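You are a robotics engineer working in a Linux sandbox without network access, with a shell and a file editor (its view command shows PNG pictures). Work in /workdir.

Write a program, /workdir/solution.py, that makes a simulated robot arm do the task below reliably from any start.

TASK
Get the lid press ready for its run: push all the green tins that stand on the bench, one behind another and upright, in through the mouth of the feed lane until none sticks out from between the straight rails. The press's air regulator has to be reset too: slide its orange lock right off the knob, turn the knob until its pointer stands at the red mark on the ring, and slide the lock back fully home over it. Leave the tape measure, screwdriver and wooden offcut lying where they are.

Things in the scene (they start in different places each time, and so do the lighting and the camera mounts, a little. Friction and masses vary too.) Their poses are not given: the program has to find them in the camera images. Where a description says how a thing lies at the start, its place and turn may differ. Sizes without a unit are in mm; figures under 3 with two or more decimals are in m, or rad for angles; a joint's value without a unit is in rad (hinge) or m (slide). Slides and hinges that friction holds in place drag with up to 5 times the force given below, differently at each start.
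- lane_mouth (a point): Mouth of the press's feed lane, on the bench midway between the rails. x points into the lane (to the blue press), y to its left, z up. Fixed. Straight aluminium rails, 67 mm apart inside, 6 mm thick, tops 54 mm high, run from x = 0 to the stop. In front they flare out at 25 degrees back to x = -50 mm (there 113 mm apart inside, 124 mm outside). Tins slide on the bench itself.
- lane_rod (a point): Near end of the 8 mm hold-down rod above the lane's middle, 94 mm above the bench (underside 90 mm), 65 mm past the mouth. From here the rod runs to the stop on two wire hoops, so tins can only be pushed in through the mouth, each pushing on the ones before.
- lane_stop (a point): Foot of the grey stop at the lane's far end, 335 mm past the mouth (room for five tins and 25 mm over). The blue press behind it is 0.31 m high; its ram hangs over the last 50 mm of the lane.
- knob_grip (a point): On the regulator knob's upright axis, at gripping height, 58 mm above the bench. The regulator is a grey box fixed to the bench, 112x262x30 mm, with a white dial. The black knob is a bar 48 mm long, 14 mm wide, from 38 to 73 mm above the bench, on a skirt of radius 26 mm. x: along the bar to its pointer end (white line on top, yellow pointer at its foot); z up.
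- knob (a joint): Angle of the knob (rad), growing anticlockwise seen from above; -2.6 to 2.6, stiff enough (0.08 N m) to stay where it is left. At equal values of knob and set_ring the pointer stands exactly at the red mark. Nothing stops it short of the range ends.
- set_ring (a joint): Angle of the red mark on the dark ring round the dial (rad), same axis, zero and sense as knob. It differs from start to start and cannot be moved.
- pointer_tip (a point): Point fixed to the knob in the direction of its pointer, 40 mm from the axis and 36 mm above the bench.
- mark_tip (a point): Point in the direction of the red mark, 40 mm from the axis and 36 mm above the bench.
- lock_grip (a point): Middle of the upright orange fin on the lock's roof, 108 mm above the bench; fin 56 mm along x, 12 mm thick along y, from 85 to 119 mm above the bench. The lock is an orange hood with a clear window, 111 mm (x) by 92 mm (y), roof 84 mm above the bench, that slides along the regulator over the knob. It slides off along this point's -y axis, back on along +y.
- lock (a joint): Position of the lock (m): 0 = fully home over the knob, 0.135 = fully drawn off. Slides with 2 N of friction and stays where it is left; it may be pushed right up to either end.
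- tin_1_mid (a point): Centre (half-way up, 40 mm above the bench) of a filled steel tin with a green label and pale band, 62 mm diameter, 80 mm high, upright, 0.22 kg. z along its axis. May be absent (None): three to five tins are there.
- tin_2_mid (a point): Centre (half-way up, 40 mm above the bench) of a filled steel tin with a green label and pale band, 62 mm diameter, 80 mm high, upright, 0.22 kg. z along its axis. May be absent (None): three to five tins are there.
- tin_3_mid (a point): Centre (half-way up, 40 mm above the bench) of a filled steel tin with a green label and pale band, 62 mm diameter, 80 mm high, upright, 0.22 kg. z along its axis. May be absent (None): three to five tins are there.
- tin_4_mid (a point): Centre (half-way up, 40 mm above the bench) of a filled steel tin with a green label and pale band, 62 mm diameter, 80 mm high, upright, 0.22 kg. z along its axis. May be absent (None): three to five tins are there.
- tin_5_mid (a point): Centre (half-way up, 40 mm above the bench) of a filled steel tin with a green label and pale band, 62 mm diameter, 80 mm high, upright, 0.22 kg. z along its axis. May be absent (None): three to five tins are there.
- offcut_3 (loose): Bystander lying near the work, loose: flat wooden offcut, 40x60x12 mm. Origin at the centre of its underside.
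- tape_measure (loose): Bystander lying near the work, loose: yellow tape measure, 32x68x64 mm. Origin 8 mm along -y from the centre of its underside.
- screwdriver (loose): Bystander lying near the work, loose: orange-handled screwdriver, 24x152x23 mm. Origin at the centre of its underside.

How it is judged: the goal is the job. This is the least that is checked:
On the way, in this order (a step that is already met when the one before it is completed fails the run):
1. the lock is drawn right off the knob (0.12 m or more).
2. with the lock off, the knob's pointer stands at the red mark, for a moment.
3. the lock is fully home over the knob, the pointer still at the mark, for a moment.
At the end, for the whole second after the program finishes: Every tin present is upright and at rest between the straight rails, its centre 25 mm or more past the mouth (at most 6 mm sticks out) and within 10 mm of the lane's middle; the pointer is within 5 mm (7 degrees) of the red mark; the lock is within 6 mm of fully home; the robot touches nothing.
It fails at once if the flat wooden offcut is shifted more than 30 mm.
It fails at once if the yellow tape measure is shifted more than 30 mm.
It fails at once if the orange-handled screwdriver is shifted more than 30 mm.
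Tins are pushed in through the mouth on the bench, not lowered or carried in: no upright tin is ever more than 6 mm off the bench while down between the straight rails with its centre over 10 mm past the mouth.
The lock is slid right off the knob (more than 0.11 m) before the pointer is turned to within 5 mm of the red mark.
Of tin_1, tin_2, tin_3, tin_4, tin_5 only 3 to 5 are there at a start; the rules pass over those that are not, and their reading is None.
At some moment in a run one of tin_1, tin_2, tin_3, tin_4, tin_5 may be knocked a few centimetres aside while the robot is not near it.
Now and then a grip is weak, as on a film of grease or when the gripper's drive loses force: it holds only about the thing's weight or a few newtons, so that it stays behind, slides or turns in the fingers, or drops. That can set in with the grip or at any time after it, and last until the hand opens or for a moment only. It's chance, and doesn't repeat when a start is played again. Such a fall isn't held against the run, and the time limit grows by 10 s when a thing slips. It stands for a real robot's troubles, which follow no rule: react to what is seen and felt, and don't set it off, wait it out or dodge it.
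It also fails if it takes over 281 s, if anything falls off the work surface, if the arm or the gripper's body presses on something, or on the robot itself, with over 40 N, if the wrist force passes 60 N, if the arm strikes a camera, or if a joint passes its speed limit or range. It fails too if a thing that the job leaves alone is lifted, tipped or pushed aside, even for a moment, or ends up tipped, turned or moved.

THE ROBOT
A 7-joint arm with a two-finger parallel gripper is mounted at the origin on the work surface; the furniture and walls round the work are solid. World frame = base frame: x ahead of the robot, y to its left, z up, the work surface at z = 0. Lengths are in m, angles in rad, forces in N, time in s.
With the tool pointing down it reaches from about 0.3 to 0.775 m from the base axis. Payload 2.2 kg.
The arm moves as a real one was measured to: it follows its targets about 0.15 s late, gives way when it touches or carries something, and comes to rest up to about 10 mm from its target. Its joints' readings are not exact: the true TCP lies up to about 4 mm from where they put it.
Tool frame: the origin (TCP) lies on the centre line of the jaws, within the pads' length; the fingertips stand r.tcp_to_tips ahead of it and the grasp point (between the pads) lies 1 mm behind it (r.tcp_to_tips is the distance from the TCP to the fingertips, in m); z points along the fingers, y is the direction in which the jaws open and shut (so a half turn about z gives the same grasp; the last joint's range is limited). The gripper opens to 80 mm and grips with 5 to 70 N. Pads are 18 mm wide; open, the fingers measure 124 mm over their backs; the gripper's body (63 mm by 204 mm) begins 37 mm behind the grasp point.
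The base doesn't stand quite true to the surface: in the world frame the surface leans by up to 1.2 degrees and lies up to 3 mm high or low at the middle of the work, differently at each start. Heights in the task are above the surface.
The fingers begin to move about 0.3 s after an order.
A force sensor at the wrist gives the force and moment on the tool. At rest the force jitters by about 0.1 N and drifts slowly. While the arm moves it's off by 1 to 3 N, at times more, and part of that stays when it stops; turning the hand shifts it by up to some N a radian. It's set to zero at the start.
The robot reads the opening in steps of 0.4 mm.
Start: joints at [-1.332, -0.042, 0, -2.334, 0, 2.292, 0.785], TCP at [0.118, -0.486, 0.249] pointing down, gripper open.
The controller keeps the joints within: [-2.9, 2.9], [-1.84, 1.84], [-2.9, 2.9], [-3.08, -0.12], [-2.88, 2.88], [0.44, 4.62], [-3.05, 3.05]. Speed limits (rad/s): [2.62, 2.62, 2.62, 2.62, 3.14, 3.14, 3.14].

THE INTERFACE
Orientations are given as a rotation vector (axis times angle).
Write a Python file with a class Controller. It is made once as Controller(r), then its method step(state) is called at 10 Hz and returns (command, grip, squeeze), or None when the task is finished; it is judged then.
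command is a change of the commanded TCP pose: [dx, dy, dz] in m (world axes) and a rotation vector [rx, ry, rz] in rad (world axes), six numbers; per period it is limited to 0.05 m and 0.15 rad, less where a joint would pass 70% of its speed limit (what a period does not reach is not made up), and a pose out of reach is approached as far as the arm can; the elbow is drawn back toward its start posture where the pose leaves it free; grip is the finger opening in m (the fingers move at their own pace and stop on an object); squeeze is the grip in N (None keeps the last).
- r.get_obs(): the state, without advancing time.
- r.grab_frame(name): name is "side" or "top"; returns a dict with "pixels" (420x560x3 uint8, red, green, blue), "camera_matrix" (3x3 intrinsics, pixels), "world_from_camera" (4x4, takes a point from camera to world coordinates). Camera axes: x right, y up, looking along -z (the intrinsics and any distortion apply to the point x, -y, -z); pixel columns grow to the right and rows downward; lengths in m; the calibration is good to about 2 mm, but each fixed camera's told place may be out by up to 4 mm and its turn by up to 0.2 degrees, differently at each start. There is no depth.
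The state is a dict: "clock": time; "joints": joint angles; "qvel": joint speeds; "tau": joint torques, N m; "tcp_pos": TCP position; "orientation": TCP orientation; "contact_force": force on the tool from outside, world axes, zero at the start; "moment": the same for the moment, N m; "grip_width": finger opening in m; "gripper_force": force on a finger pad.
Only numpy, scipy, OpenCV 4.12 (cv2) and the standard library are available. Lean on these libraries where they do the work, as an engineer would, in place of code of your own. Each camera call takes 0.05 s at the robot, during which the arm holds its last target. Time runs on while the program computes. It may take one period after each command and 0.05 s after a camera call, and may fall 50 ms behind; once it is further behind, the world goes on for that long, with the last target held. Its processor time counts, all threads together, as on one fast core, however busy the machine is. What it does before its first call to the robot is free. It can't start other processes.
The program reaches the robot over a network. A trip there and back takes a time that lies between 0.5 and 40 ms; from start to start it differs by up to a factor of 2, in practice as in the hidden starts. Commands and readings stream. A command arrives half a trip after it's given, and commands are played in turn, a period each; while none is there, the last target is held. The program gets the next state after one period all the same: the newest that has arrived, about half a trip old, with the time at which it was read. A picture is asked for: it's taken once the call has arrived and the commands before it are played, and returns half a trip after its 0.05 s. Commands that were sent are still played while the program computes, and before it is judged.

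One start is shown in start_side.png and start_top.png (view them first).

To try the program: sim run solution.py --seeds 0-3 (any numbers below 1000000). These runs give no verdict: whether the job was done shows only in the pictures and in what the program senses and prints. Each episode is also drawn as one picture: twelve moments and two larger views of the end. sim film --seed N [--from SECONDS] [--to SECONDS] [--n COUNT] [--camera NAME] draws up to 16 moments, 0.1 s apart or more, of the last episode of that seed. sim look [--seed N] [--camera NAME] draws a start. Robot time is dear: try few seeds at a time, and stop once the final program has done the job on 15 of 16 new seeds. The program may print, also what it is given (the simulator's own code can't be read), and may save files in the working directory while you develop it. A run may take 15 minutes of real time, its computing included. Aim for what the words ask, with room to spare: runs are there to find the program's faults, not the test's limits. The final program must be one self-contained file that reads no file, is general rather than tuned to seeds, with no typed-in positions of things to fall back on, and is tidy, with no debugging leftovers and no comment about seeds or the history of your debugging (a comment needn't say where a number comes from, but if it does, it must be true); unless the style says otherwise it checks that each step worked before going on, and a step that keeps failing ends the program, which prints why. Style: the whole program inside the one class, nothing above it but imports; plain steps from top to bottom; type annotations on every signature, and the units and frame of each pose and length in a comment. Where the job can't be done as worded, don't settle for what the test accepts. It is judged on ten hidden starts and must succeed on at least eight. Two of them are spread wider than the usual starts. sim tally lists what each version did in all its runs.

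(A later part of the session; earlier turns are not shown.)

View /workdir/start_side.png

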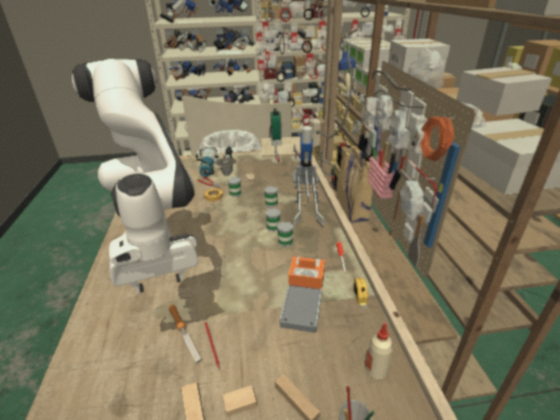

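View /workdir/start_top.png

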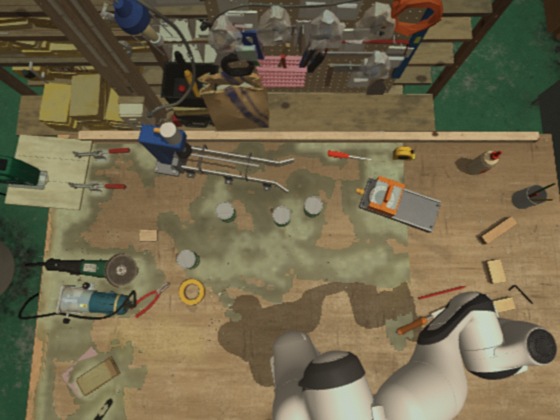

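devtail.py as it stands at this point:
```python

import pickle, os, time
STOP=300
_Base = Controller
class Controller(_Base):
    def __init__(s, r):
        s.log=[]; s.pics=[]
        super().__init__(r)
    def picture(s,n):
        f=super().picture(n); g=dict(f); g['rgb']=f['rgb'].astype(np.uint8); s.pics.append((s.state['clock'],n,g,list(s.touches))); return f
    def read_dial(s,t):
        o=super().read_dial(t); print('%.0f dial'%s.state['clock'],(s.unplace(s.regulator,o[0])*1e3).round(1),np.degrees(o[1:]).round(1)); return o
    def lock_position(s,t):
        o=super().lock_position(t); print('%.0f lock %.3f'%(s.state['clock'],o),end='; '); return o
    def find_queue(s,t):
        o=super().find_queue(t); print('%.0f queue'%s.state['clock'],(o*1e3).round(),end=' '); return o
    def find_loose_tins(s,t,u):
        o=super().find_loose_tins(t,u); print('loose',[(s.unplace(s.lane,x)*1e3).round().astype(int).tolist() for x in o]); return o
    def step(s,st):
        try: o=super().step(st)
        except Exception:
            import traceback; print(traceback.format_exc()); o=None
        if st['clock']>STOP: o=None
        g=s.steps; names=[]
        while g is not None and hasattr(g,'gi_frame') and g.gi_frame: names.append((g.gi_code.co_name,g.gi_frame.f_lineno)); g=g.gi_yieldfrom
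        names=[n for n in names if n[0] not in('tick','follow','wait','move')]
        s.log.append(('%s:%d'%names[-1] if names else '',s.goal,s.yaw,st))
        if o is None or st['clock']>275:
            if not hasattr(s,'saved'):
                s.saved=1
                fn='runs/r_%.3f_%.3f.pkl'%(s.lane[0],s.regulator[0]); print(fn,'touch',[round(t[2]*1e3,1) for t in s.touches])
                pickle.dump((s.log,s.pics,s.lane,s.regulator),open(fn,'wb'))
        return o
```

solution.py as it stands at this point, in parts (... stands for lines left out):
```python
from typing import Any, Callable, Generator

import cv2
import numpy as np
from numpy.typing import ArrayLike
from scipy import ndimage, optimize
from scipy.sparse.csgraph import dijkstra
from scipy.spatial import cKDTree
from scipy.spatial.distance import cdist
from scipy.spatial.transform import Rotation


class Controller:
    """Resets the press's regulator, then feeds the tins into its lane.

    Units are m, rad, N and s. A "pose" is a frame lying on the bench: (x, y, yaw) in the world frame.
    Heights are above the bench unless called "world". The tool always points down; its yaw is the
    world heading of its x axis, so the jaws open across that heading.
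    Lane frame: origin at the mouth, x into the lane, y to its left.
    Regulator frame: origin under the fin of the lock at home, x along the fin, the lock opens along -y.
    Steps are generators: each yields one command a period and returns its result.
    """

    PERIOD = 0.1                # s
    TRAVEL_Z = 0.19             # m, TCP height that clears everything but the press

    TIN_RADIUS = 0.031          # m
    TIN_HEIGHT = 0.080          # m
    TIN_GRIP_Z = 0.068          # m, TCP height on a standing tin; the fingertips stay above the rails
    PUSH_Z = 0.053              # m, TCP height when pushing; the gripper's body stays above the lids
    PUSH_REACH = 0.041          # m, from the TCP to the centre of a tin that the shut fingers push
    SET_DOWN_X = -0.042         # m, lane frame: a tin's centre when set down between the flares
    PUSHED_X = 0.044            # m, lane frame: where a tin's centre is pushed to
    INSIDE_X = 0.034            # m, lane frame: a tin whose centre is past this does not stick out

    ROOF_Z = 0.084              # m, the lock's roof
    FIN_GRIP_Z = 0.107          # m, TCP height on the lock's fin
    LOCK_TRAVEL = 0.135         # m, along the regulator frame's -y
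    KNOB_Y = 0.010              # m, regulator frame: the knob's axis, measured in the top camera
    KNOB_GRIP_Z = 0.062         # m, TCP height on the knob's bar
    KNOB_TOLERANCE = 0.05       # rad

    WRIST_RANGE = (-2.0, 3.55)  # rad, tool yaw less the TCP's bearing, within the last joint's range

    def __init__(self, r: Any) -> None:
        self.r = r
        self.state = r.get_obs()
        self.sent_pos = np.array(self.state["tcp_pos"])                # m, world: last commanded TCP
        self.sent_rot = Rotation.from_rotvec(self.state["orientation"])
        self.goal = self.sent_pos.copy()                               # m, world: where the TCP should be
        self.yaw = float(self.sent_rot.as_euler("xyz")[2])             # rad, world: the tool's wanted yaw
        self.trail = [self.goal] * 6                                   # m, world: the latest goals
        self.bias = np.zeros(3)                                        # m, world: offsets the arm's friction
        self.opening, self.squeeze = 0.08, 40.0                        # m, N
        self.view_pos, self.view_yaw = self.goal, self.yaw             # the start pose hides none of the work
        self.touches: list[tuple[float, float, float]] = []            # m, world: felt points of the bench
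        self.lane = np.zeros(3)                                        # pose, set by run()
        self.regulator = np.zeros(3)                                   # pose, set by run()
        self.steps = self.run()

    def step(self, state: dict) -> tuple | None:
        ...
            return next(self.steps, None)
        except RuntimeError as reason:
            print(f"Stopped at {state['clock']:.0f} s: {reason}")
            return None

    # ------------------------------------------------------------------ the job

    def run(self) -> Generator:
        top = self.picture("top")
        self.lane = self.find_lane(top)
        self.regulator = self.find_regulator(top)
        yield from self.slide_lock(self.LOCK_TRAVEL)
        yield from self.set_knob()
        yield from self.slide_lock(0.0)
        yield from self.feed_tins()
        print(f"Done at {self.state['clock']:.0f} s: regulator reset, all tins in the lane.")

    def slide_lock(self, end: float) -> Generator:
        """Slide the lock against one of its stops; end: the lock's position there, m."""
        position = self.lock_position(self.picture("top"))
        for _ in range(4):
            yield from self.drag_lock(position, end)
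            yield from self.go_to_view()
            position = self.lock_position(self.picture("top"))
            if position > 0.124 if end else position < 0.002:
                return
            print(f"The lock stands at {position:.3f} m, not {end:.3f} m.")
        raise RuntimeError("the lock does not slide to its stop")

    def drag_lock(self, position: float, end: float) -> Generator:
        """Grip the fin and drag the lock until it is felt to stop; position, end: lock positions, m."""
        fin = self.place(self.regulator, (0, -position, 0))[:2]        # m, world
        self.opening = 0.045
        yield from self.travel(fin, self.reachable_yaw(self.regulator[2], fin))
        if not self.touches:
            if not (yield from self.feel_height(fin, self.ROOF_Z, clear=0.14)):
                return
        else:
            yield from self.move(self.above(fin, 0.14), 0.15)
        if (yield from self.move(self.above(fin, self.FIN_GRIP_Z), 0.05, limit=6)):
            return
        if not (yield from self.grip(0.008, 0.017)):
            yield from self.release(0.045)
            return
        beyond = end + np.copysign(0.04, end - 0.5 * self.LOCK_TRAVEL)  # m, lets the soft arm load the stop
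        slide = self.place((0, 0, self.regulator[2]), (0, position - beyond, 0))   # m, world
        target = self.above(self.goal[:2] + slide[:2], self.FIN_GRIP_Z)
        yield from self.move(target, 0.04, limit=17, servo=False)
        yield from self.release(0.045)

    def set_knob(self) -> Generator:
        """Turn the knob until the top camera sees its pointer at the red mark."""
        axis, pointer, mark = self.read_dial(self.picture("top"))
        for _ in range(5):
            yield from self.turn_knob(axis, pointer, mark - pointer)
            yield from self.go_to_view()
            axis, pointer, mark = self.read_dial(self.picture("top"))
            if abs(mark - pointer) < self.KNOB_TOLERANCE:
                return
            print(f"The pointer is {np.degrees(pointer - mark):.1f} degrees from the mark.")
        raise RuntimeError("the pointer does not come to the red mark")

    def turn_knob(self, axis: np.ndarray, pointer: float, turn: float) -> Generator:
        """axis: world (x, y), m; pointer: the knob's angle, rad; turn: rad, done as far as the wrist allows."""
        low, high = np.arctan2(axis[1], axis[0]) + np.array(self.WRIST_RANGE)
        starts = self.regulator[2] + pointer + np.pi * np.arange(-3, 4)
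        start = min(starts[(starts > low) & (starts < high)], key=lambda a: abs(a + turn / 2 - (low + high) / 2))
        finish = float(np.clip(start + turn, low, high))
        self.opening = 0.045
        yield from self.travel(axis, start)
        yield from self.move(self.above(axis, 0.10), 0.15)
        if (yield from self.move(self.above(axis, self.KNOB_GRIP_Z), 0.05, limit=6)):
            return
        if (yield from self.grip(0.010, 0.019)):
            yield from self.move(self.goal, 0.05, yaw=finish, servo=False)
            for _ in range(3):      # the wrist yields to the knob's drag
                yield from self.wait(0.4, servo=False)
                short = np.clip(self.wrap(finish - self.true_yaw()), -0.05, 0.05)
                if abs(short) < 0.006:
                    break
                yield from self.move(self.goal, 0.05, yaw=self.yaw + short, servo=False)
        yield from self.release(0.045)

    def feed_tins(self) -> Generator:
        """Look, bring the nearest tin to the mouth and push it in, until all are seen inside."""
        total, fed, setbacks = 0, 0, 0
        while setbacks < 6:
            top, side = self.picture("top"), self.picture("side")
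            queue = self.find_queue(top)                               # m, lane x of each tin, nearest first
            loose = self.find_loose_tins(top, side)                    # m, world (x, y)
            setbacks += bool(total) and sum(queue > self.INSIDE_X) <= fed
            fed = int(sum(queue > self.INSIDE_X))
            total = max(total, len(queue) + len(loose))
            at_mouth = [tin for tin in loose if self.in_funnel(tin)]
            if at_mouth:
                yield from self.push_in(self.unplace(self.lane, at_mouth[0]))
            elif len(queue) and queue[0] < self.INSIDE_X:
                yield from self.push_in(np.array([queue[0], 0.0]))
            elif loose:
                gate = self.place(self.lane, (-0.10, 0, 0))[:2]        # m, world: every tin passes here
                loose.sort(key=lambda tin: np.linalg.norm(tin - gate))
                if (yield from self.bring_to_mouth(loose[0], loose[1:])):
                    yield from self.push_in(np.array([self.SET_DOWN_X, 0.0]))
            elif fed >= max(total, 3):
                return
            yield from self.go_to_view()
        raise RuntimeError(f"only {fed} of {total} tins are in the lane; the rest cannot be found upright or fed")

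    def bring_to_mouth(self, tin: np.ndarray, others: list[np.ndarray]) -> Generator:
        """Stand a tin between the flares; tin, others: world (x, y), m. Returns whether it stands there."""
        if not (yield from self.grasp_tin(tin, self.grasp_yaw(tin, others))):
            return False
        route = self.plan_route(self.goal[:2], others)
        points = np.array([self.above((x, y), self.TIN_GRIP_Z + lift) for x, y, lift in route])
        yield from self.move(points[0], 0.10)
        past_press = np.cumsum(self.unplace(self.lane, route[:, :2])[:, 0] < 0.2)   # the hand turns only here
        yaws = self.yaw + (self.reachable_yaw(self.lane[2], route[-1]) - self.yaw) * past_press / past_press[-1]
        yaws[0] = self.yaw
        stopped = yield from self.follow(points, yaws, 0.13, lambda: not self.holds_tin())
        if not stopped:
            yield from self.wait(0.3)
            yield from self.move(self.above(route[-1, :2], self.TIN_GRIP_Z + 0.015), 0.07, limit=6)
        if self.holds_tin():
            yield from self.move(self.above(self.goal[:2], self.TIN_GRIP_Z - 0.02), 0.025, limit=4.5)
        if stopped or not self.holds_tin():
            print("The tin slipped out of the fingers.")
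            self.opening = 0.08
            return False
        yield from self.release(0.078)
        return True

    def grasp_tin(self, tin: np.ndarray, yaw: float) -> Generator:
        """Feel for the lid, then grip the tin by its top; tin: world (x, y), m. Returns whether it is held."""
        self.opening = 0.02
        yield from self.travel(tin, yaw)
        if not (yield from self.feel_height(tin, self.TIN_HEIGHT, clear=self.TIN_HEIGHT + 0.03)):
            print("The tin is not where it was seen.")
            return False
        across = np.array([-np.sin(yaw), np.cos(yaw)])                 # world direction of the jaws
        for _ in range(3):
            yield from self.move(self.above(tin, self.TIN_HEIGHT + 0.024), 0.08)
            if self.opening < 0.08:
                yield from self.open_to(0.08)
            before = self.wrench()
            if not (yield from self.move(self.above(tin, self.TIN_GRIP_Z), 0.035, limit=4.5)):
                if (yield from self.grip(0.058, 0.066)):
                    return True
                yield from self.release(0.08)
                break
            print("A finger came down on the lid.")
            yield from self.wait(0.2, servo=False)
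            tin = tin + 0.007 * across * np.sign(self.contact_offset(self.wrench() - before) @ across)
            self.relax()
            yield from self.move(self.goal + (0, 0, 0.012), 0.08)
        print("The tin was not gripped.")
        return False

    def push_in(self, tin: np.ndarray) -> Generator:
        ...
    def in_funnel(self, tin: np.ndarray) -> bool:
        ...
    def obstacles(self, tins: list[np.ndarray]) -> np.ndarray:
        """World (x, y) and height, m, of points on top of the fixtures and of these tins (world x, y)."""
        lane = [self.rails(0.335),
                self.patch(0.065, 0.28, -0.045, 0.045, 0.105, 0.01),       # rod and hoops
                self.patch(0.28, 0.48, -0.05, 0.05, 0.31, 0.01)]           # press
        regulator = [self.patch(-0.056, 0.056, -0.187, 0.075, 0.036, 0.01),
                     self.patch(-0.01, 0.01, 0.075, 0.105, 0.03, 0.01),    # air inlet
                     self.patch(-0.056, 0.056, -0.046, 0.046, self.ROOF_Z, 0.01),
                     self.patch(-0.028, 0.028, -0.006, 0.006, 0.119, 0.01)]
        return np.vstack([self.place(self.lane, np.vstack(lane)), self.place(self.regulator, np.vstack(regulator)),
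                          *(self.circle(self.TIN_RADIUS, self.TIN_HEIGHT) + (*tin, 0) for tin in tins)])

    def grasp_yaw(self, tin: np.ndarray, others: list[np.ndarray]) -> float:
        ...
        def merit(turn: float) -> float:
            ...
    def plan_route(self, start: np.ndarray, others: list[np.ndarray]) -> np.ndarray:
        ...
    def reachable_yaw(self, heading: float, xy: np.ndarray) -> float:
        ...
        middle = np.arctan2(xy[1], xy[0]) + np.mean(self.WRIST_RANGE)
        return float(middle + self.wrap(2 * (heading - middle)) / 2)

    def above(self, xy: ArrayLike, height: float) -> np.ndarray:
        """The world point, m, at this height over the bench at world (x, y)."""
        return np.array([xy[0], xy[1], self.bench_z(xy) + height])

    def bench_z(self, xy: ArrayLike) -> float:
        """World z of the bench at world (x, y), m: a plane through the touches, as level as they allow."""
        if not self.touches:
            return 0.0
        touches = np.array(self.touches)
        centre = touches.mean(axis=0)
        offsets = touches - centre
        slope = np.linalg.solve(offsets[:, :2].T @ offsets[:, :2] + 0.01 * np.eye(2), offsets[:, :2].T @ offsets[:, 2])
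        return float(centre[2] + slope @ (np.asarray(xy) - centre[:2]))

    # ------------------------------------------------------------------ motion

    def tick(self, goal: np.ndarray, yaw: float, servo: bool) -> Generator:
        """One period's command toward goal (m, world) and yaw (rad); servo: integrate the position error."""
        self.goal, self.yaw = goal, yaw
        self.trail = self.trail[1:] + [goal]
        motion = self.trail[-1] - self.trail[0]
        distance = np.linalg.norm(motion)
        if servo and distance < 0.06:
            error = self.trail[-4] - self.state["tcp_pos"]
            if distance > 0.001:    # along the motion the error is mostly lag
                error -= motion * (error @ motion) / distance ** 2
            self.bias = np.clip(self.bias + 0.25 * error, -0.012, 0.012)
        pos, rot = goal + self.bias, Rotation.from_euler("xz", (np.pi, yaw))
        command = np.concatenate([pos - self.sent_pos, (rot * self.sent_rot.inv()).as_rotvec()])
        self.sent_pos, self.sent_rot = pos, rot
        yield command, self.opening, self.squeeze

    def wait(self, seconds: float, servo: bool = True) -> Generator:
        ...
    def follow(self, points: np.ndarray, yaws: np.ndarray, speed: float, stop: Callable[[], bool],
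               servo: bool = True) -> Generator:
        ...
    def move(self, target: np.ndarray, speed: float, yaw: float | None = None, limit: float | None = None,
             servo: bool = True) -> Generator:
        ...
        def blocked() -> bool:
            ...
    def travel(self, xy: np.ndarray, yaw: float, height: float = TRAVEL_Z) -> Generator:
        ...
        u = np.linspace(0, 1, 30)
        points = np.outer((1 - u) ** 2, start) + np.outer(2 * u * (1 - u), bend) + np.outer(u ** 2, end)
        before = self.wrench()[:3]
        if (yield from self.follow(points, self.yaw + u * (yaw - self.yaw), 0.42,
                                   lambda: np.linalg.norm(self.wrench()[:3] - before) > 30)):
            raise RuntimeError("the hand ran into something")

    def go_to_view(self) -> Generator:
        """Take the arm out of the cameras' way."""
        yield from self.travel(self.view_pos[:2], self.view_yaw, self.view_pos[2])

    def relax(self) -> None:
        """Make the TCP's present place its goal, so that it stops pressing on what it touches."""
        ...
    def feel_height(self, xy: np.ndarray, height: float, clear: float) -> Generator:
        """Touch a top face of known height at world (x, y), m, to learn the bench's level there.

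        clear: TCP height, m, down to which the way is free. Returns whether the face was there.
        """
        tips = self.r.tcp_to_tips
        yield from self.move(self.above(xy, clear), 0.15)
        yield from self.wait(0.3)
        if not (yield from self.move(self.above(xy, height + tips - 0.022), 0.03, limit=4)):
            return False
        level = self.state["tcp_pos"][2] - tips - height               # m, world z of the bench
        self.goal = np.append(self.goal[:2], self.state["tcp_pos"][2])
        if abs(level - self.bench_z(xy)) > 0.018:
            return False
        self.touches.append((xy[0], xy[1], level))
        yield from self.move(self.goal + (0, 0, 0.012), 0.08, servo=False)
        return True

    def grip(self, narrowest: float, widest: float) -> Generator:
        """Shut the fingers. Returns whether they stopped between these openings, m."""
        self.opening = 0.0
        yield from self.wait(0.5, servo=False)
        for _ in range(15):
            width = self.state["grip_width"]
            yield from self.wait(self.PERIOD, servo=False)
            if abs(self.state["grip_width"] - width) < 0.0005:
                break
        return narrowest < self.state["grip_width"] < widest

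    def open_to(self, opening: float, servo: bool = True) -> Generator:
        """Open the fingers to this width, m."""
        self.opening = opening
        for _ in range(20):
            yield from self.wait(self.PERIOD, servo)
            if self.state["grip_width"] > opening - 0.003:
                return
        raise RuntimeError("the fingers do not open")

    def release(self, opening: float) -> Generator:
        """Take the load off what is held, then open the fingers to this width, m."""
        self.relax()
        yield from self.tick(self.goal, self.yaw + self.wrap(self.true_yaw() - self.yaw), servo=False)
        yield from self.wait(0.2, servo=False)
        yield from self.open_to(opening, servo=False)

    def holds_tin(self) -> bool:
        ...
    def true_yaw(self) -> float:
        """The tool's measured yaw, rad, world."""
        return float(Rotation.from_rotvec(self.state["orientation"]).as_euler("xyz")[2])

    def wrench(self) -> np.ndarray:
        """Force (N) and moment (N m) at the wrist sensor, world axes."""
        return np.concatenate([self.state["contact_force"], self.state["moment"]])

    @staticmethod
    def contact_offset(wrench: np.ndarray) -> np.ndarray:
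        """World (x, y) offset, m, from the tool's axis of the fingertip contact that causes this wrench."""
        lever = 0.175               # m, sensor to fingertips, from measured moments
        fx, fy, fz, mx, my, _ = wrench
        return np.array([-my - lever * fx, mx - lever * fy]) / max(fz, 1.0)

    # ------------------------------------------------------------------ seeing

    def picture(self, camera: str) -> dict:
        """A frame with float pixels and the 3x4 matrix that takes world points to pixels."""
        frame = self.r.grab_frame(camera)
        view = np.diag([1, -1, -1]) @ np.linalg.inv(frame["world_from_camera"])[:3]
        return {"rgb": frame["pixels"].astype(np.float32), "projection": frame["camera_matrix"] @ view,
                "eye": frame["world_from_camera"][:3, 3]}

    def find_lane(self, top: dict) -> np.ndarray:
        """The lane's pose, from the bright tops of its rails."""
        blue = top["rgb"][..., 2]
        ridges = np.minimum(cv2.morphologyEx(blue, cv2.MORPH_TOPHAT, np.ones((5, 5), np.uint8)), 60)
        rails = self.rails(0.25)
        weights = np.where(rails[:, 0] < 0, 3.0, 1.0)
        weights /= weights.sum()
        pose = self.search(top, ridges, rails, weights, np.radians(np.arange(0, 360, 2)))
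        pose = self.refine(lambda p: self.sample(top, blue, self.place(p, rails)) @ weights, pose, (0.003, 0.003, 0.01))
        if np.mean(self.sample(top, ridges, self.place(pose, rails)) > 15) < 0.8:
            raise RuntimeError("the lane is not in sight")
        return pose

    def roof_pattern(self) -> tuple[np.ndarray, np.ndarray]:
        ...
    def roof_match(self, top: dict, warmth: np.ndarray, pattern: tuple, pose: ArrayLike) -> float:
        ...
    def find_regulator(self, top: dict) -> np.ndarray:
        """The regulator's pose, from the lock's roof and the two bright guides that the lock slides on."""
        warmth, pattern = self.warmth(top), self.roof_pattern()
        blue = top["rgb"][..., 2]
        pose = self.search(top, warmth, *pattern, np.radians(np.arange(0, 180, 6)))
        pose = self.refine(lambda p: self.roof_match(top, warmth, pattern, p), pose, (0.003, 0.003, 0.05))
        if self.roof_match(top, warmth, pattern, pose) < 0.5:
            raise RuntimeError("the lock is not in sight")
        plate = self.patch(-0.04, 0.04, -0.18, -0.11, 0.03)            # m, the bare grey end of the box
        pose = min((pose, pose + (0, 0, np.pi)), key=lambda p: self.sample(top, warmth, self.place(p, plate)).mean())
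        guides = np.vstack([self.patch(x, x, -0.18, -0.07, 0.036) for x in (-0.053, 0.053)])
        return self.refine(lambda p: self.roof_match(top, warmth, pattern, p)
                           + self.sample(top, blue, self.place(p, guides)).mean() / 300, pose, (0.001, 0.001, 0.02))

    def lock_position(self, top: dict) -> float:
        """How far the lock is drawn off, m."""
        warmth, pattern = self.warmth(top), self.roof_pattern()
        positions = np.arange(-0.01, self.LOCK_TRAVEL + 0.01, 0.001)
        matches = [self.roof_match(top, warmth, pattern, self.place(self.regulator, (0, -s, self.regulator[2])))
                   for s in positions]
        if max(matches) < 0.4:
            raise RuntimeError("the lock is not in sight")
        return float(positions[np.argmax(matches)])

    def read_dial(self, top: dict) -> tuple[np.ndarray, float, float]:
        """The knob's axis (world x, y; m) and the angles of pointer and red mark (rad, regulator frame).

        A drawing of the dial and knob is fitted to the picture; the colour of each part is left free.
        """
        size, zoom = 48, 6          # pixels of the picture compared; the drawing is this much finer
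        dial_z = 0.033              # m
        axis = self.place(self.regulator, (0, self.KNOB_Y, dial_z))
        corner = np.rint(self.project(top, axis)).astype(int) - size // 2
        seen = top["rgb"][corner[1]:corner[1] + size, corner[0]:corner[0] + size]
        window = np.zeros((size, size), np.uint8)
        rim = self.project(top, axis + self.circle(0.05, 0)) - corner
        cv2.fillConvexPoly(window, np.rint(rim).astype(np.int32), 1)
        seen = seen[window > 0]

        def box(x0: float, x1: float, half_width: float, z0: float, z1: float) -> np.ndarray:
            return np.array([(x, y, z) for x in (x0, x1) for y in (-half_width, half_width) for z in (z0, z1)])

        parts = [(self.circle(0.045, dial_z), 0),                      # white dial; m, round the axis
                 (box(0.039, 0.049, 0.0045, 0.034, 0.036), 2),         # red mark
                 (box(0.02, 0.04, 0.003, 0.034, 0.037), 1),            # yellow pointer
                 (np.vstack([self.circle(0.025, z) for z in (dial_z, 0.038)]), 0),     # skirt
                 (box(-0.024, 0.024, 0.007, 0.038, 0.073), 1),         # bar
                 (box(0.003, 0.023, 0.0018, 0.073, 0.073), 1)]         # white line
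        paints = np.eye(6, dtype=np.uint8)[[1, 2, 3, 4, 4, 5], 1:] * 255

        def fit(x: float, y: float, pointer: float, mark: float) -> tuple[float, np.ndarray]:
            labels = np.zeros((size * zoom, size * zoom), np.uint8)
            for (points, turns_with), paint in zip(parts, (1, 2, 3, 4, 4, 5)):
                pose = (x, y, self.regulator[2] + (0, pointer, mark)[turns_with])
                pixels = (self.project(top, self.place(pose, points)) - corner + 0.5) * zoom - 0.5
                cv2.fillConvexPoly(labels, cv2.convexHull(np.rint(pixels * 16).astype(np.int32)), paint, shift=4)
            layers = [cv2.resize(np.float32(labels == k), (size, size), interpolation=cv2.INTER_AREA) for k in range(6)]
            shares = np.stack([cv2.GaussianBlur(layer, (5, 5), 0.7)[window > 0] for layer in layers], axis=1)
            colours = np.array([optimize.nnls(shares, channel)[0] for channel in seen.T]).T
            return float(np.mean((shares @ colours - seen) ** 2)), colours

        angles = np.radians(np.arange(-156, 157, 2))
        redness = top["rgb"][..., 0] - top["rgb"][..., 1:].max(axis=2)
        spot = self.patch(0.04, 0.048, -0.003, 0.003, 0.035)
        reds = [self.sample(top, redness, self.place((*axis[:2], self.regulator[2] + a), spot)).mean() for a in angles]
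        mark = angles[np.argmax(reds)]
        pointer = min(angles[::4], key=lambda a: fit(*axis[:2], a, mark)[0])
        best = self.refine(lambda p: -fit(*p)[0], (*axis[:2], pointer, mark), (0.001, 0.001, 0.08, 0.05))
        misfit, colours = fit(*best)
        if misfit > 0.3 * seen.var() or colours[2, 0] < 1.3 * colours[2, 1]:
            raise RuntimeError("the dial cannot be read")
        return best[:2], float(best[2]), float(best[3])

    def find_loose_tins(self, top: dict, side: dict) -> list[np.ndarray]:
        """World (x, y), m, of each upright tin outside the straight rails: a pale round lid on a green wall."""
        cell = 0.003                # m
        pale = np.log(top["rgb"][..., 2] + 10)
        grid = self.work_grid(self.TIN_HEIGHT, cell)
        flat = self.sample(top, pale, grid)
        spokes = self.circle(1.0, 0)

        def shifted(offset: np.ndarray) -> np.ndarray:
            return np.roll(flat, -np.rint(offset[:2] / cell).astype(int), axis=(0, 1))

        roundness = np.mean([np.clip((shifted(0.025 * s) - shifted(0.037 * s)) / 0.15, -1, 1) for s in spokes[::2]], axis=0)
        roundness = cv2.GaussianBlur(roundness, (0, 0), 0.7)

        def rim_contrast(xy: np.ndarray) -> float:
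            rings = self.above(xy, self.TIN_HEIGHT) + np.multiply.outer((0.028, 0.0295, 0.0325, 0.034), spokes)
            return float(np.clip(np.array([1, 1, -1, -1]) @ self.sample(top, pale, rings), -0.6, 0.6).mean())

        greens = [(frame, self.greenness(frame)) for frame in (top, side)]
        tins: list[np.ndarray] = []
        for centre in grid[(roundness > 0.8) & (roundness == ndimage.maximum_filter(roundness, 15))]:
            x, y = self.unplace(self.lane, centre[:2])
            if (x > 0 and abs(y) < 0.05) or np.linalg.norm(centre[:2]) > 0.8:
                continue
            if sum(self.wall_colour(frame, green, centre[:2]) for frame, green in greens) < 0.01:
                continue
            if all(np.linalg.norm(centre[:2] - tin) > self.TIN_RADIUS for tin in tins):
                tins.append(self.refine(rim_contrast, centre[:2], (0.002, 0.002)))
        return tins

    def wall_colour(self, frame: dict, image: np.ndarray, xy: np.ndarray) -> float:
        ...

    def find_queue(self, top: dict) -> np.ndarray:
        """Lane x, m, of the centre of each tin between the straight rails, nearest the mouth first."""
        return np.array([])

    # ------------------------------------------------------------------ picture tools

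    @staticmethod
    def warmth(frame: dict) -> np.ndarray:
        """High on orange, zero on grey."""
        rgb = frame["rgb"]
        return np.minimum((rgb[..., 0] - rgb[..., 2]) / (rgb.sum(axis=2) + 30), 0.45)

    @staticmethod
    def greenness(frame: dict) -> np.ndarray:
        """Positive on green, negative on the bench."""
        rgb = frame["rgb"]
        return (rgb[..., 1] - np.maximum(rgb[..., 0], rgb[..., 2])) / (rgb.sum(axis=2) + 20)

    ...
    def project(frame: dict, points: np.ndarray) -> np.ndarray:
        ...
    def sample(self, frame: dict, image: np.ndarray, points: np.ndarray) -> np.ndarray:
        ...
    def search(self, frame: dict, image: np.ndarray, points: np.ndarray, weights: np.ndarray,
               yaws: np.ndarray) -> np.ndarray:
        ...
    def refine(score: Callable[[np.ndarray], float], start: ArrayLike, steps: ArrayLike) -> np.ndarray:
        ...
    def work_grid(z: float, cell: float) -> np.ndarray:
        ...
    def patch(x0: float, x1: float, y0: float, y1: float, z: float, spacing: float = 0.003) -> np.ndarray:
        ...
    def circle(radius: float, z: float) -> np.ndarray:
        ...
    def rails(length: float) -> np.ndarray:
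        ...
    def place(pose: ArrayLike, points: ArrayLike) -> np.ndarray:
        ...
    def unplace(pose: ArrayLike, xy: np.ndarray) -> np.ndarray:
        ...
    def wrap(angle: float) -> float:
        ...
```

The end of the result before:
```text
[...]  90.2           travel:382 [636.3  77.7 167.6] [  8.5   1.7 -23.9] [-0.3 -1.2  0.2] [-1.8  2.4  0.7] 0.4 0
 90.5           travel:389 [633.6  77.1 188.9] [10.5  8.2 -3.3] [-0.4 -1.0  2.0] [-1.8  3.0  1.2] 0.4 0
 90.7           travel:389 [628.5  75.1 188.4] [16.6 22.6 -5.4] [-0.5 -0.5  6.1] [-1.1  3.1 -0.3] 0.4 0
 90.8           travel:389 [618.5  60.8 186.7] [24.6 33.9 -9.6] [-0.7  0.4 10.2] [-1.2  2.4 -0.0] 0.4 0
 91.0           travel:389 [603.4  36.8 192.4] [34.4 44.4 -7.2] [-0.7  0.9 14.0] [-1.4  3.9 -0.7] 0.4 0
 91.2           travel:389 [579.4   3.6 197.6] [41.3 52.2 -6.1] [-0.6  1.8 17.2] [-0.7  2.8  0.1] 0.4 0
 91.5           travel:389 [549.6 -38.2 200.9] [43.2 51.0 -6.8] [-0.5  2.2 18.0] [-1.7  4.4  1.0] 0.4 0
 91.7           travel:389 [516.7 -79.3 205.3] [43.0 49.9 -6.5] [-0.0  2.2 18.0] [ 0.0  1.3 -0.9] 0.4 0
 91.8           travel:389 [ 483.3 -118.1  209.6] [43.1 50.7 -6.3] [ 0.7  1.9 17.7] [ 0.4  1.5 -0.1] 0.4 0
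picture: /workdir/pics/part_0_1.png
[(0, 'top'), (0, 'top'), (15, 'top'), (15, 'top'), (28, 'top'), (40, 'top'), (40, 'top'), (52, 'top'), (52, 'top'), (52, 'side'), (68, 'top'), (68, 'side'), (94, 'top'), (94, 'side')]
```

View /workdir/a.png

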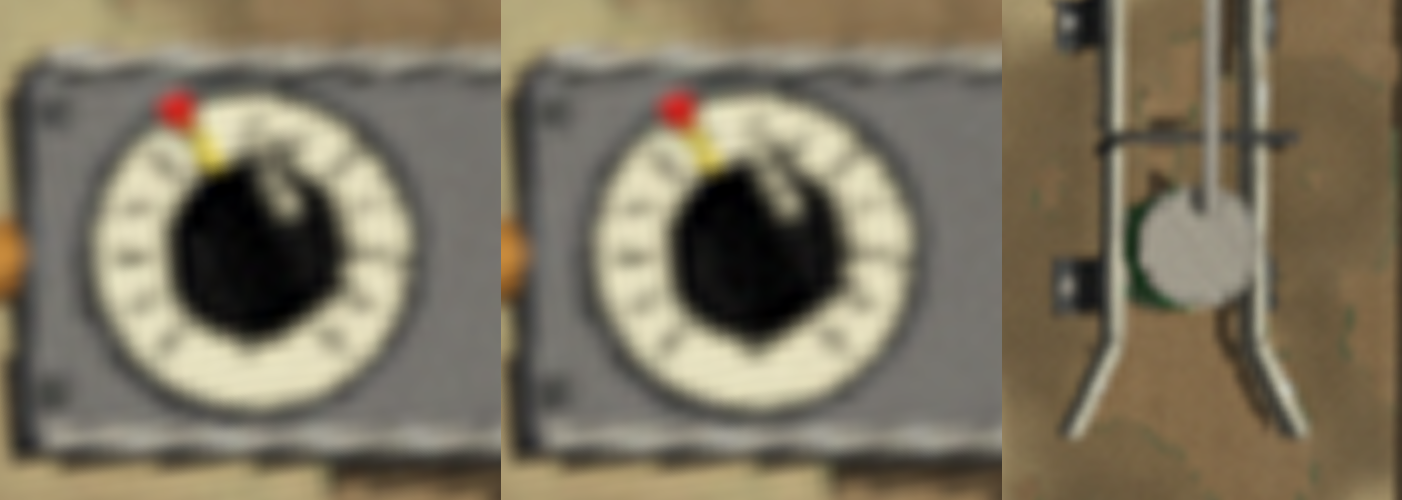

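```bash
cd /workdir; cat > ed.py <<'E'
class Ed:
    def __init__(s,f='solution.py'): s.f=f; s.s=open(f).read()
    def sub(s,a,b,new):
        i=s.s.index(a); j=s.s.index(b,i); s.s=s.s[:i]+new+s.s[j:]
    def rep(s,a,b):
        assert s.s.count(a)==1,(s.s.count(a),a); s.s=s.s.replace(a,b)
    def save(s): open(s.f,'w').write(s.s)
E
python3 - <<'E'
from ed import Ed
e=Ed()
e.rep("    Regulator frame: origin under the fin of the lock at home, x along the fin, the lock opens along -y.","    Regulator frame: origin on the knob's axis, x to the middle of the scale; the lock opens along -y.")
e.rep("    KNOB_Y = 0.010              # m, regulator frame: the knob's axis, measured in the top camera\n","")
e.rep("        self.lane = np.zeros(3) ","        self.camera_shift = np.zeros(2)                                # m, world: felt place less seen place\n        self.lane = np.zeros(3) ")
e.sub("    def run(self)","    def drag_lock",'''    def run(self) -> Generator:
        top = self.picture("top")
        self.lane = self.find_lane(top)
        self.regulator = self.find_regulator(top)
        yield from self.open_lock()
        yield from self.set_knob()
        yield from self.close_lock()
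        self.lane = self.find_lane(self.picture("top"))                # again, with what the knob has taught
        yield from self.feed_tins()
        print(f"Done at {self.state['clock']:.0f} s: regulator reset, all tins in the lane.")

    def open_lock(self) -> Generator:
        """Draw the lock off until the top camera sees it at the far end of its travel."""
        position = 0.0              # m
        for _ in range(4):
            yield from self.drag_lock(position, self.LOCK_TRAVEL)
            top = yield from self.look()
            if self.lock_position(top) > 0.105:     # the bare dial shows where the lock's home is
                self.regulator[:2] = self.read_dial(top)[0]
            position = self.lock_position(top)
            if position > self.LOCK_TRAVEL - 0.008:
                return
            print(f"The lock is drawn off by only {position:.3f} m.")
        raise RuntimeError("the lock does not slide off")

    def close_lock(self) -> Generator:
        """Slide the lock back until the top camera sees it at home."""
        position = self.lock_position(self.picture("top"))             # m
        for _ in range(4):
            yield from self.drag_lock(position, 0.0)
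            position = self.lock_position((yield from self.look()))
            if position < 0.003:
                return
            print(f"The lock is still {position:.3f} m from home.")
        raise RuntimeError("the lock does not slide home")

''')
e.sub("    def set_knob","    def feed_tins",'''    def set_knob(self) -> Generator:
        """Turn the knob until the top camera sees its pointer at the red mark."""
        _, pointer, mark = self.read_dial(self.picture("top"))
        for _ in range(5):
            yield from self.turn_knob(pointer, mark - pointer)
            self.regulator[:2], pointer, mark = self.read_dial((yield from self.look()))
            if abs(mark - pointer) < self.KNOB_TOLERANCE:
                return
            print(f"The pointer is {np.degrees(pointer - mark):.1f} degrees from the mark.")
        raise RuntimeError("the pointer does not come to the red mark")

    def turn_knob(self, pointer: float, turn: float) -> Generator:
        """Grip the bar at the knob's angle, pointer (rad), and turn it by turn (rad) or as far as the wrist can."""
        axis = self.regulator[:2].copy()                               # m, world
        low, high = np.arctan2(axis[1], axis[0]) + np.array(self.WRIST_RANGE)
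        starts = self.regulator[2] + pointer + np.pi * np.arange(-4, 4)
        start = min(starts[(starts > low) & (starts < high)], key=lambda a: abs(a + turn / 2 - (low + high) / 2))
        finish = float(np.clip(start + turn, low, high))
        self.opening = 0.05
        yield from self.travel(axis, start)
        yield from self.move(self.above(axis, 0.11), 0.15)
        if (yield from self.move(self.above(axis, self.KNOB_GRIP_Z), 0.04, limit=6)):
            return
        if (yield from self.grip(0.010, 0.019)):
            self.relax()
            held = []
            for command in self.move(self.goal, 0.05, yaw=finish, servo=False):
                if self.state["grip_width"] < 0.0155:
                    held.append((*self.state["tcp_pos"][:2], self.true_yaw()))
                yield command
            for _ in range(3):      # the wrist yields to the knob's drag
                yield from self.wait(0.4, servo=False)
                short = np.clip(self.wrap(finish - self.true_yaw()), -0.05, 0.05)
                if abs(short) < 0.006:
                    break
                yield from self.move(self.goal, 0.05, yaw=self.yaw + short, servo=False)
            if len(held) > 8:
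                self.calibrate_on_knob(np.array(held))
        yield from self.release(0.05)

    def calibrate_on_knob(self, held: np.ndarray) -> None:
        """Shift the top camera toward where the knob's axis was felt, midway between the jaws at every yaw.

        held: rows of the TCP's world x, y (m) and yaw (rad) while it turned the knob.
        """
        across = np.column_stack([-np.sin(held[:, 2]), np.cos(held[:, 2])])
        offsets = np.sum(across * (held[:, :2] - self.regulator[:2]), axis=1)
        felt = np.linalg.solve(across.T @ across + 0.02 * len(held) * np.eye(2), across.T @ offsets)
        shift = 0.7 * np.clip(felt, -0.012, 0.012)      # the rest is taken as the arm's own error at this spot
        self.camera_shift += shift
        self.regulator[:2] += shift

''')
e.sub("        total, fed, setbacks = 0, 0, 0","            at_mouth =",'''        top = self.picture("top")
        total, fed, setbacks = 0, -1, 0
        while setbacks < 6:
            queue = self.find_queue(top)                               # m, lane x of each tin, nearest first
            loose = self.find_loose_tins(top, self.picture("side"))    # m, world (x, y)
            total = total or len(queue) + len(loose)
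            setbacks += sum(queue > self.INSIDE_X) <= fed
            fed = sum(queue > self.INSIDE_X)
''')
e.rep("""                return
            yield from self.go_to_view()
""","""                return
            top = yield from self.look()
""")
e.sub("    def go_to_view","    def relax",'''    def look(self) -> Generator:
        """Take the arm out of the cameras' way. Returns the top camera's picture."""
        yield from self.travel(self.view_pos[:2], self.view_yaw, self.view_pos[2])
        return self.picture("top")

''')
e.sub("        across = np.array([-np.sin(yaw)","        print(\"The tin was not gripped",'''        across = np.array([-np.sin(yaw), np.cos(yaw)])                 # world direction of the jaws
        for _ in range(3):          # no servo: the offset found on the way down to the lid holds again
            yield from self.move(self.above(tin, self.TIN_HEIGHT + 0.028), 0.08, servo=False)
            yield from self.open_to(0.08)
            before = self.wrench()
            if not (yield from self.move(self.above(tin, self.TIN_GRIP_Z), 0.04, limit=4.5, servo=False)):
                if (yield from self.grip(0.058, 0.066)):
                    return True
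                yield from self.release(0.08)
                break
            print("A finger came down on the lid.")
            yield from self.wait(0.2, servo=False)
            tin = tin + 0.007 * across * np.sign(self.contact_offset(self.wrench() - before) @ across)
            yield from self.move(self.goal + (0, 0, 0.018), 0.08, servo=False)
''')
e.rep("        if servo and distance < 0.06:\n","        if servo and distance < 0.06 and motion[2] <= 0.5 * distance:  # friction flips while the arm rises\n")
e.rep("        yield from self.move(self.goal + (0, 0, 0.012), 0.08, servo=False)\n        return True","        return True")
e.rep("    def open_to(self, opening: float, servo: bool = True)","    def open_to(self, opening: float)")
e.rep("self.wait(self.PERIOD, servo)\n","self.wait(self.PERIOD, servo=False)\n")
e.rep("self.open_to(opening, servo=False)","self.open_to(opening)")
e.rep("clear=self.TIN_HEIGHT + 0.03)","clear=self.TIN_HEIGHT + 0.036)")
e.rep("        yield from self.move(self.above(xy, clear), 0.15)\n        yield from self.wait(0.3)\n","        yield from self.move(self.above(xy, clear), 0.12)\n")
e.rep("0.08, 40.0   ","0.08, 50.0   ")
e.sub("    def bench_z","    # ------------------------------------------------------------------ motion",'''    def bench_plane(self) -> np.ndarray:
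        """(a, b, c) with the bench at world z = a x + b y + c, m: through the touches, as level as they allow."""
        if not self.touches:
            return np.zeros(3)
        centre = np.mean(self.touches, axis=0)
        spread, rise = np.hsplit(np.array(self.touches) - centre, [2])
        slope = np.linalg.solve(spread.T @ spread + 0.01 * np.eye(2), spread.T @ rise[:, 0])
        return np.append(slope, centre[2] - slope @ centre[:2])

''')
e.rep("self.bench_z(xy) + height]","self.bench_plane() @ (xy[0], xy[1], 1) + height]")
e.rep("abs(level - self.bench_z(xy))","abs(level - self.above(xy, 0)[2])")
e.sub("    def picture","    def find_lane",'''    def picture(self, camera: str) -> dict:
        """A frame's pixels, its eye point (m, world) and the matrix from world (x, y) and height, m, to pixels."""
        frame = self.r.grab_frame(camera)
        world_from_camera = np.array(frame["world_from_camera"])
        if camera == "top":
            world_from_camera[:2, 3] += self.camera_shift
        world_from_bench = np.eye(4)
        world_from_bench[2, [0, 1, 3]] = self.bench_plane()
        view = np.diag([1, -1, -1]) @ np.linalg.inv(world_from_camera)[:3] @ world_from_bench
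        return {"rgb": frame["pixels"].astype(np.float32), "eye": world_from_camera[:3, 3],
                "projection": frame["camera_matrix"] @ view}

''')
e.rep("positions = np.arange(-0.01, self.LOCK_TRAVEL + 0.01, 0.001)","positions = np.arange(-0.01, self.LOCK_TRAVEL + 0.01, 0.0005)")
e.rep('''"""The regulator's pose, from the lock's roof and the two bright guides that the lock slides on."""''','''"""The regulator's pose if the lock is at home, from the lock's roof and the bright guides it slides on."""''')
e.sub("    def read_dial","    def find_loose_tins",'''    def read_dial(self, top: dict) -> tuple[np.ndarray, float, float]:
        """The knob's axis (world x, y; m) and the angles of pointer and red mark (rad, regulator frame).

        A drawing of the dial and knob is fitted to the picture; the colour of each part is left free.
        """
        size, zoom = 44, 8          # pixels of the picture compared; the drawing is this much finer
        dial_z = 0.033              # m
        red, green, blue = np.moveaxis(top["rgb"], 2, 0)
        white_band = np.vstack([self.circle(radius, dial_z) for radius in (0.029, 0.035, 0.041)])
        axis = max(self.place(self.regulator, self.patch(0, 0, -0.01, 0.03, 0, 0.001)),
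                   key=lambda centre: self.sample(top, green, centre + white_band).mean())
        corner = np.rint(self.project(top, axis + (0, 0, dial_z))).astype(int) - size // 2
        rim = self.project(top, axis + self.circle(0.05, dial_z)) - corner
        window = cv2.fillConvexPoly(np.zeros((size, size), np.uint8), np.rint(rim).astype(np.int32), 1) > 0
        seen = top["rgb"][corner[1]:corner[1] + size, corner[0]:corner[0] + size][window]

        def box(x0: float, x1: float, half_width: float, z0: float, z1: float) -> np.ndarray:
            return np.array([(x, y, z) for x in (x0, x1) for y in (-half_width, half_width) for z in (z0, z1)])

        # Each part: its corners (m, x toward the pointer or the mark), its paint, whether it turns with the knob.
        parts = [(self.circle(0.045, dial_z), 1, False),                               # white dial
                 (box(0.039, 0.049, 0.0045, 0.034, 0.036), 2, False),                  # red mark
                 (box(0.02, 0.04, 0.003, 0.034, 0.037), 3, True),                      # yellow pointer
                 (np.vstack([self.circle(0.025, z) for z in (dial_z, 0.038)]), 4, False),      # skirt
                 (box(-0.024, 0.024, 0.007, 0.038, 0.073), 4, True),                   # bar
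                 (box(0.003, 0.023, 0.0018, 0.073, 0.073), 5, True)]                   # white line

        def misfit(x: float, y: float, pointer: float, mark: float) -> float:
            drawing = np.zeros((size * zoom, size * zoom), np.uint8)
            for corners, paint, on_knob in parts:
                pose = (x, y, self.regulator[2] + (pointer if on_knob else mark))
                pixels = (self.project(top, self.place(pose, corners)) - corner + 0.5) * zoom - 0.5
                cv2.fillConvexPoly(drawing, cv2.convexHull(np.rint(pixels * 16).astype(np.int32)), paint, shift=4)
            layers = [cv2.resize(np.float32(drawing == paint), (size, size), interpolation=cv2.INTER_AREA)
                      for paint in range(6)]
            shares = np.column_stack([cv2.GaussianBlur(layer, (5, 5), 0.7)[window] for layer in layers])
            return sum(optimize.nnls(shares, channel)[1] ** 2 for channel in seen.T) / seen.size

        redness = np.maximum(red - np.maximum(green, blue) - 30, 0)
        angles = np.radians(np.arange(-180, 180, 1.0))
        spot = self.patch(0.039, 0.049, 0, 0, 0.035, 0.002)

        def find_mark(x: float, y: float) -> float:
            spots = np.array([self.place((x, y, self.regulator[2] + angle), spot) for angle in angles])
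            reds = self.sample(top, redness, spots).mean(axis=1)
            if reds.max() < 10:
                raise RuntimeError("the red mark is not in sight")
            return float(np.average(angles, weights=np.maximum(reds - 0.4 * reds.max(), 0)))

        mark = find_mark(*axis[:2])
        pointer = min(np.radians(np.arange(-156, 157, 8)), key=lambda angle: misfit(*axis[:2], angle, mark))
        x, y, pointer = self.refine(lambda p: -misfit(*p, mark), (*axis[:2], pointer), (0.001, 0.001, 0.08))
        mark = find_mark(x, y)
        x, y, pointer = self.refine(lambda p: -misfit(*p, mark), (x, y, pointer), (0.0005, 0.0005, 0.04))
        if misfit(x, y, pointer, mark) > 0.3 * seen.var():
            raise RuntimeError("the dial cannot be read")
        return np.array([x, y]), float(pointer), find_mark(x, y)

''')
e.sub("        def rim_contrast","        greens =","")
e.rep("tins.append(self.refine(rim_contrast, centre[:2], (0.002, 0.002)))","tins.append(self.centre_lid(top, centre[:2]))")
e.rep("""        pale = np.log(top["rgb"][..., 2] + 10)
        grid = self.work_grid(self.TIN_HEIGHT, cell)
        flat = self.sample(top, pale, grid)
""","""        grid = self.work_grid(self.TIN_HEIGHT, cell)
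        flat = self.sample(top, self.paleness(top), grid)
""")
e.rep("        return np.array([])\n",'''        xs = np.arange(-0.02, 0.31, 0.002)
        centres = self.place(self.lane, np.column_stack([xs, 0 * xs, np.full(len(xs), self.TIN_HEIGHT)]))[:, None]
        to_eye = np.sign(self.unplace(self.lane, top["eye"][:2])[1])
        turns = self.lane[2] + to_eye * np.radians(np.arange(30, 151, 10))     # the side where the wall shows
        spokes = np.column_stack([np.cos(turns), np.sin(turns), 0 * turns])
        pale = self.paleness(top)
        steps = self.sample(top, pale, centres + 0.026 * spokes) - self.sample(top, pale, centres + 0.035 * spokes)
        scores = ndimage.gaussian_filter1d(np.clip(steps / 0.4, -1, 1).mean(axis=1), 1.5)
        queue = xs[signal.find_peaks(scores, height=0.6, distance=25)[0]]
        if len(queue):
            nearest = self.centre_lid(top, self.place(self.lane, (queue[0], 0, 0))[:2])
            queue[0] = self.unplace(self.lane, nearest)[0]
        return queue

    def centre_lid(self, top: dict, xy: np.ndarray) -> np.ndarray:
        """The exact world (x, y), m, of the lid seen near xy."""
        pale = self.paleness(top)
        rings = np.array([self.circle(radius, self.TIN_HEIGHT) for radius in (0.028, 0.0295, 0.0325, 0.034)])

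        def rim_contrast(centre: np.ndarray) -> float:
            steps = np.array([1, 1, -1, -1]) @ self.sample(top, pale, rings + (*centre, 0))
            return float(np.mean(np.sqrt(np.maximum(steps, 0))))

        return self.refine(rim_contrast, xy, (0.002, 0.002))
''')
e.rep("    @staticmethod\n    def greenness",'''    @staticmethod
    def paleness(frame: dict) -> np.ndarray:
        """Higher on steel than on the brown bench, by a step that does not depend on the light's strength."""
        return np.log(frame["rgb"][..., 2] + 10)

    @staticmethod
    def greenness''')
e.rep("from scipy import ndimage, optimize","from scipy import ndimage, optimize, signal")
e.rep("self.patch(-0.056, 0.056, -0.187, 0.075, 0.036, 0.01)","self.patch(-0.056, 0.056, -0.196, 0.066, 0.036, 0.01)")
e.rep("self.patch(-0.01, 0.01, 0.075, 0.105, 0.03, 0.01)","self.patch(-0.01, 0.01, 0.066, 0.096, 0.03, 0.01)")
e.rep("        self.opening = 0.045\n        yield from self.travel(fin","        self.opening = 0.05\n        yield from self.travel(fin")
e.s=e.s.replace("release(0.045)","release(0.05)")
e.save()
d=Ed('devtail.py'); d.rep("    def step(s,st):","""    def calibrate_on_knob(s,h):
        super().calibrate_on_knob(h); print('shift',(s.camera_shift*1e3).round(1))
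    def step(s,st):"""); d.rep("round(t[2]*1e3,1)","round(float(t[2])*1e3,1)"); d.save()
E
OMP_NUM_THREADS=1 python3 off.py | tail -2;  cat solution.py devtail.py > dev.py; sim run dev.py --seeds 1-2
```

```text
0.038 0.01; 0.038 0.01; 0.038 0.01; [-0.     0.009] [-119.037   28.568] 0.20449398599999924 0.12900000000000011
[0.001 0.009] [-71.209  32.872] 0.19365063100000057 0.12850000000000011
seed 1: ran (191.64 s, 1.27 s of it while the program computed)
  peaks (forces smoothed over 0.04 s; joint_speed as a share of its limit): {'wrist_N': 15.16, 'joint_speed': 0.51}
  printed:
    15 lock 0.129; 15 dial [-0.5 10. ] [-119.2   28.5]
    15 lock 0.139; 15 dial [ 0.  -0.1] [-119.3   28.6]
    shift [ 3.  -5.7]
    29 dial [-0.1 -0.2] [27.4 28.8]
    29 lock 0.138; 42 lock 0.003; 42 queue [283.] loose [[294, 248], [12, 221], [-226, 179], [392, 184], [47, 132]]
    69 queue [ 42. 284.] loose [[294, 248], [12, 221], [392, 184], [-226, 179]]
    96 queue [ 40. 102. 284.] loose [[294, 247], [12, 221], [392, 184]]
    124 queue [ 40. 102. 162. 286.] loose [[294, 248], [392, 184]]
    155 queue [ 40. 102. 164. 226. 282.] loose [[392, 184]]
    186 queue [ 41. 104. 164. 226. 288.] loose []
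    187 queue [ 41. 104. 164. 226. 288.] loose []
    187 queue [ 41. 104. 164. 226. 288.] loose []
    188 queue [ 41. 104. 164. 226. 288.] loose []
    189 queue [ 41. 104. 164. 226. 288.] loose []
    190 queue [ 41. 104. 164. 226. 288.] loose []
    Stopped at 190 s: only 5 of 6 tins are in the lane; the rest cannot be found upright or fed
    runs/r_0.629_0.495.pkl touch [2.0, 1.6, 2.6, 2.7, 3.3, 2.9]
seed 2: ran (164.7 s, 1.14 s of it while the program computed)
  peaks (forces smoothed over 0.04 s; joint_speed as a share of its limit): {'wrist_N': 21.26, 'joint_speed': 0.37}
  printed:
    8 lock 0.001; 8 lock 0.001; The lock is drawn off by only 0.001 m.
    21 lock 0.133; 21 dial [2.6 4.3] [-86.   15.4]
    21 lock 0.137; 21 dial [0.  0.1] [-86.4  15.2]
    shift [-1.5 -2.2]
    35 dial [-0.  -0.4] [14.7 15.8]
    35 lock 0.137; 47 lock 0.002; 47 queue [] loose [[117, 218], [-39, 169], [373, 170], [-190, 16]]
    73 queue [41.] loose [[116, 219], [-39, 169], [398, 205]]
    100 queue [ 40. 102.] loose [[116, 219], [398, 205]]
    128 queue [ 40. 102. 166.] loose [[398, 205]]
    159 queue [ 40. 102. 166.] loose []
    160 queue [ 40. 102. 166.] loose []
    160 queue [ 40. 102. 166.] loose []
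    161 queue [ 40. 102. 166.] loose []
    162 queue [ 40. 102. 166.] loose []
    163 queue [ 40. 102. 166.] loose []
    Stopped at 163 s: only 3 of 4 tins are in the lane; the rest cannot be found upright or fed
    runs/r_0.630_0.578.pkl touch [-4.2, -0.6, 0.7, 3.0, 7.9]
seed 1 drawn, picture: /workdir/pics/film_23_1.png
seed 2 drawn, picture: /workdir/pics/film_23_2.png
2 run
```

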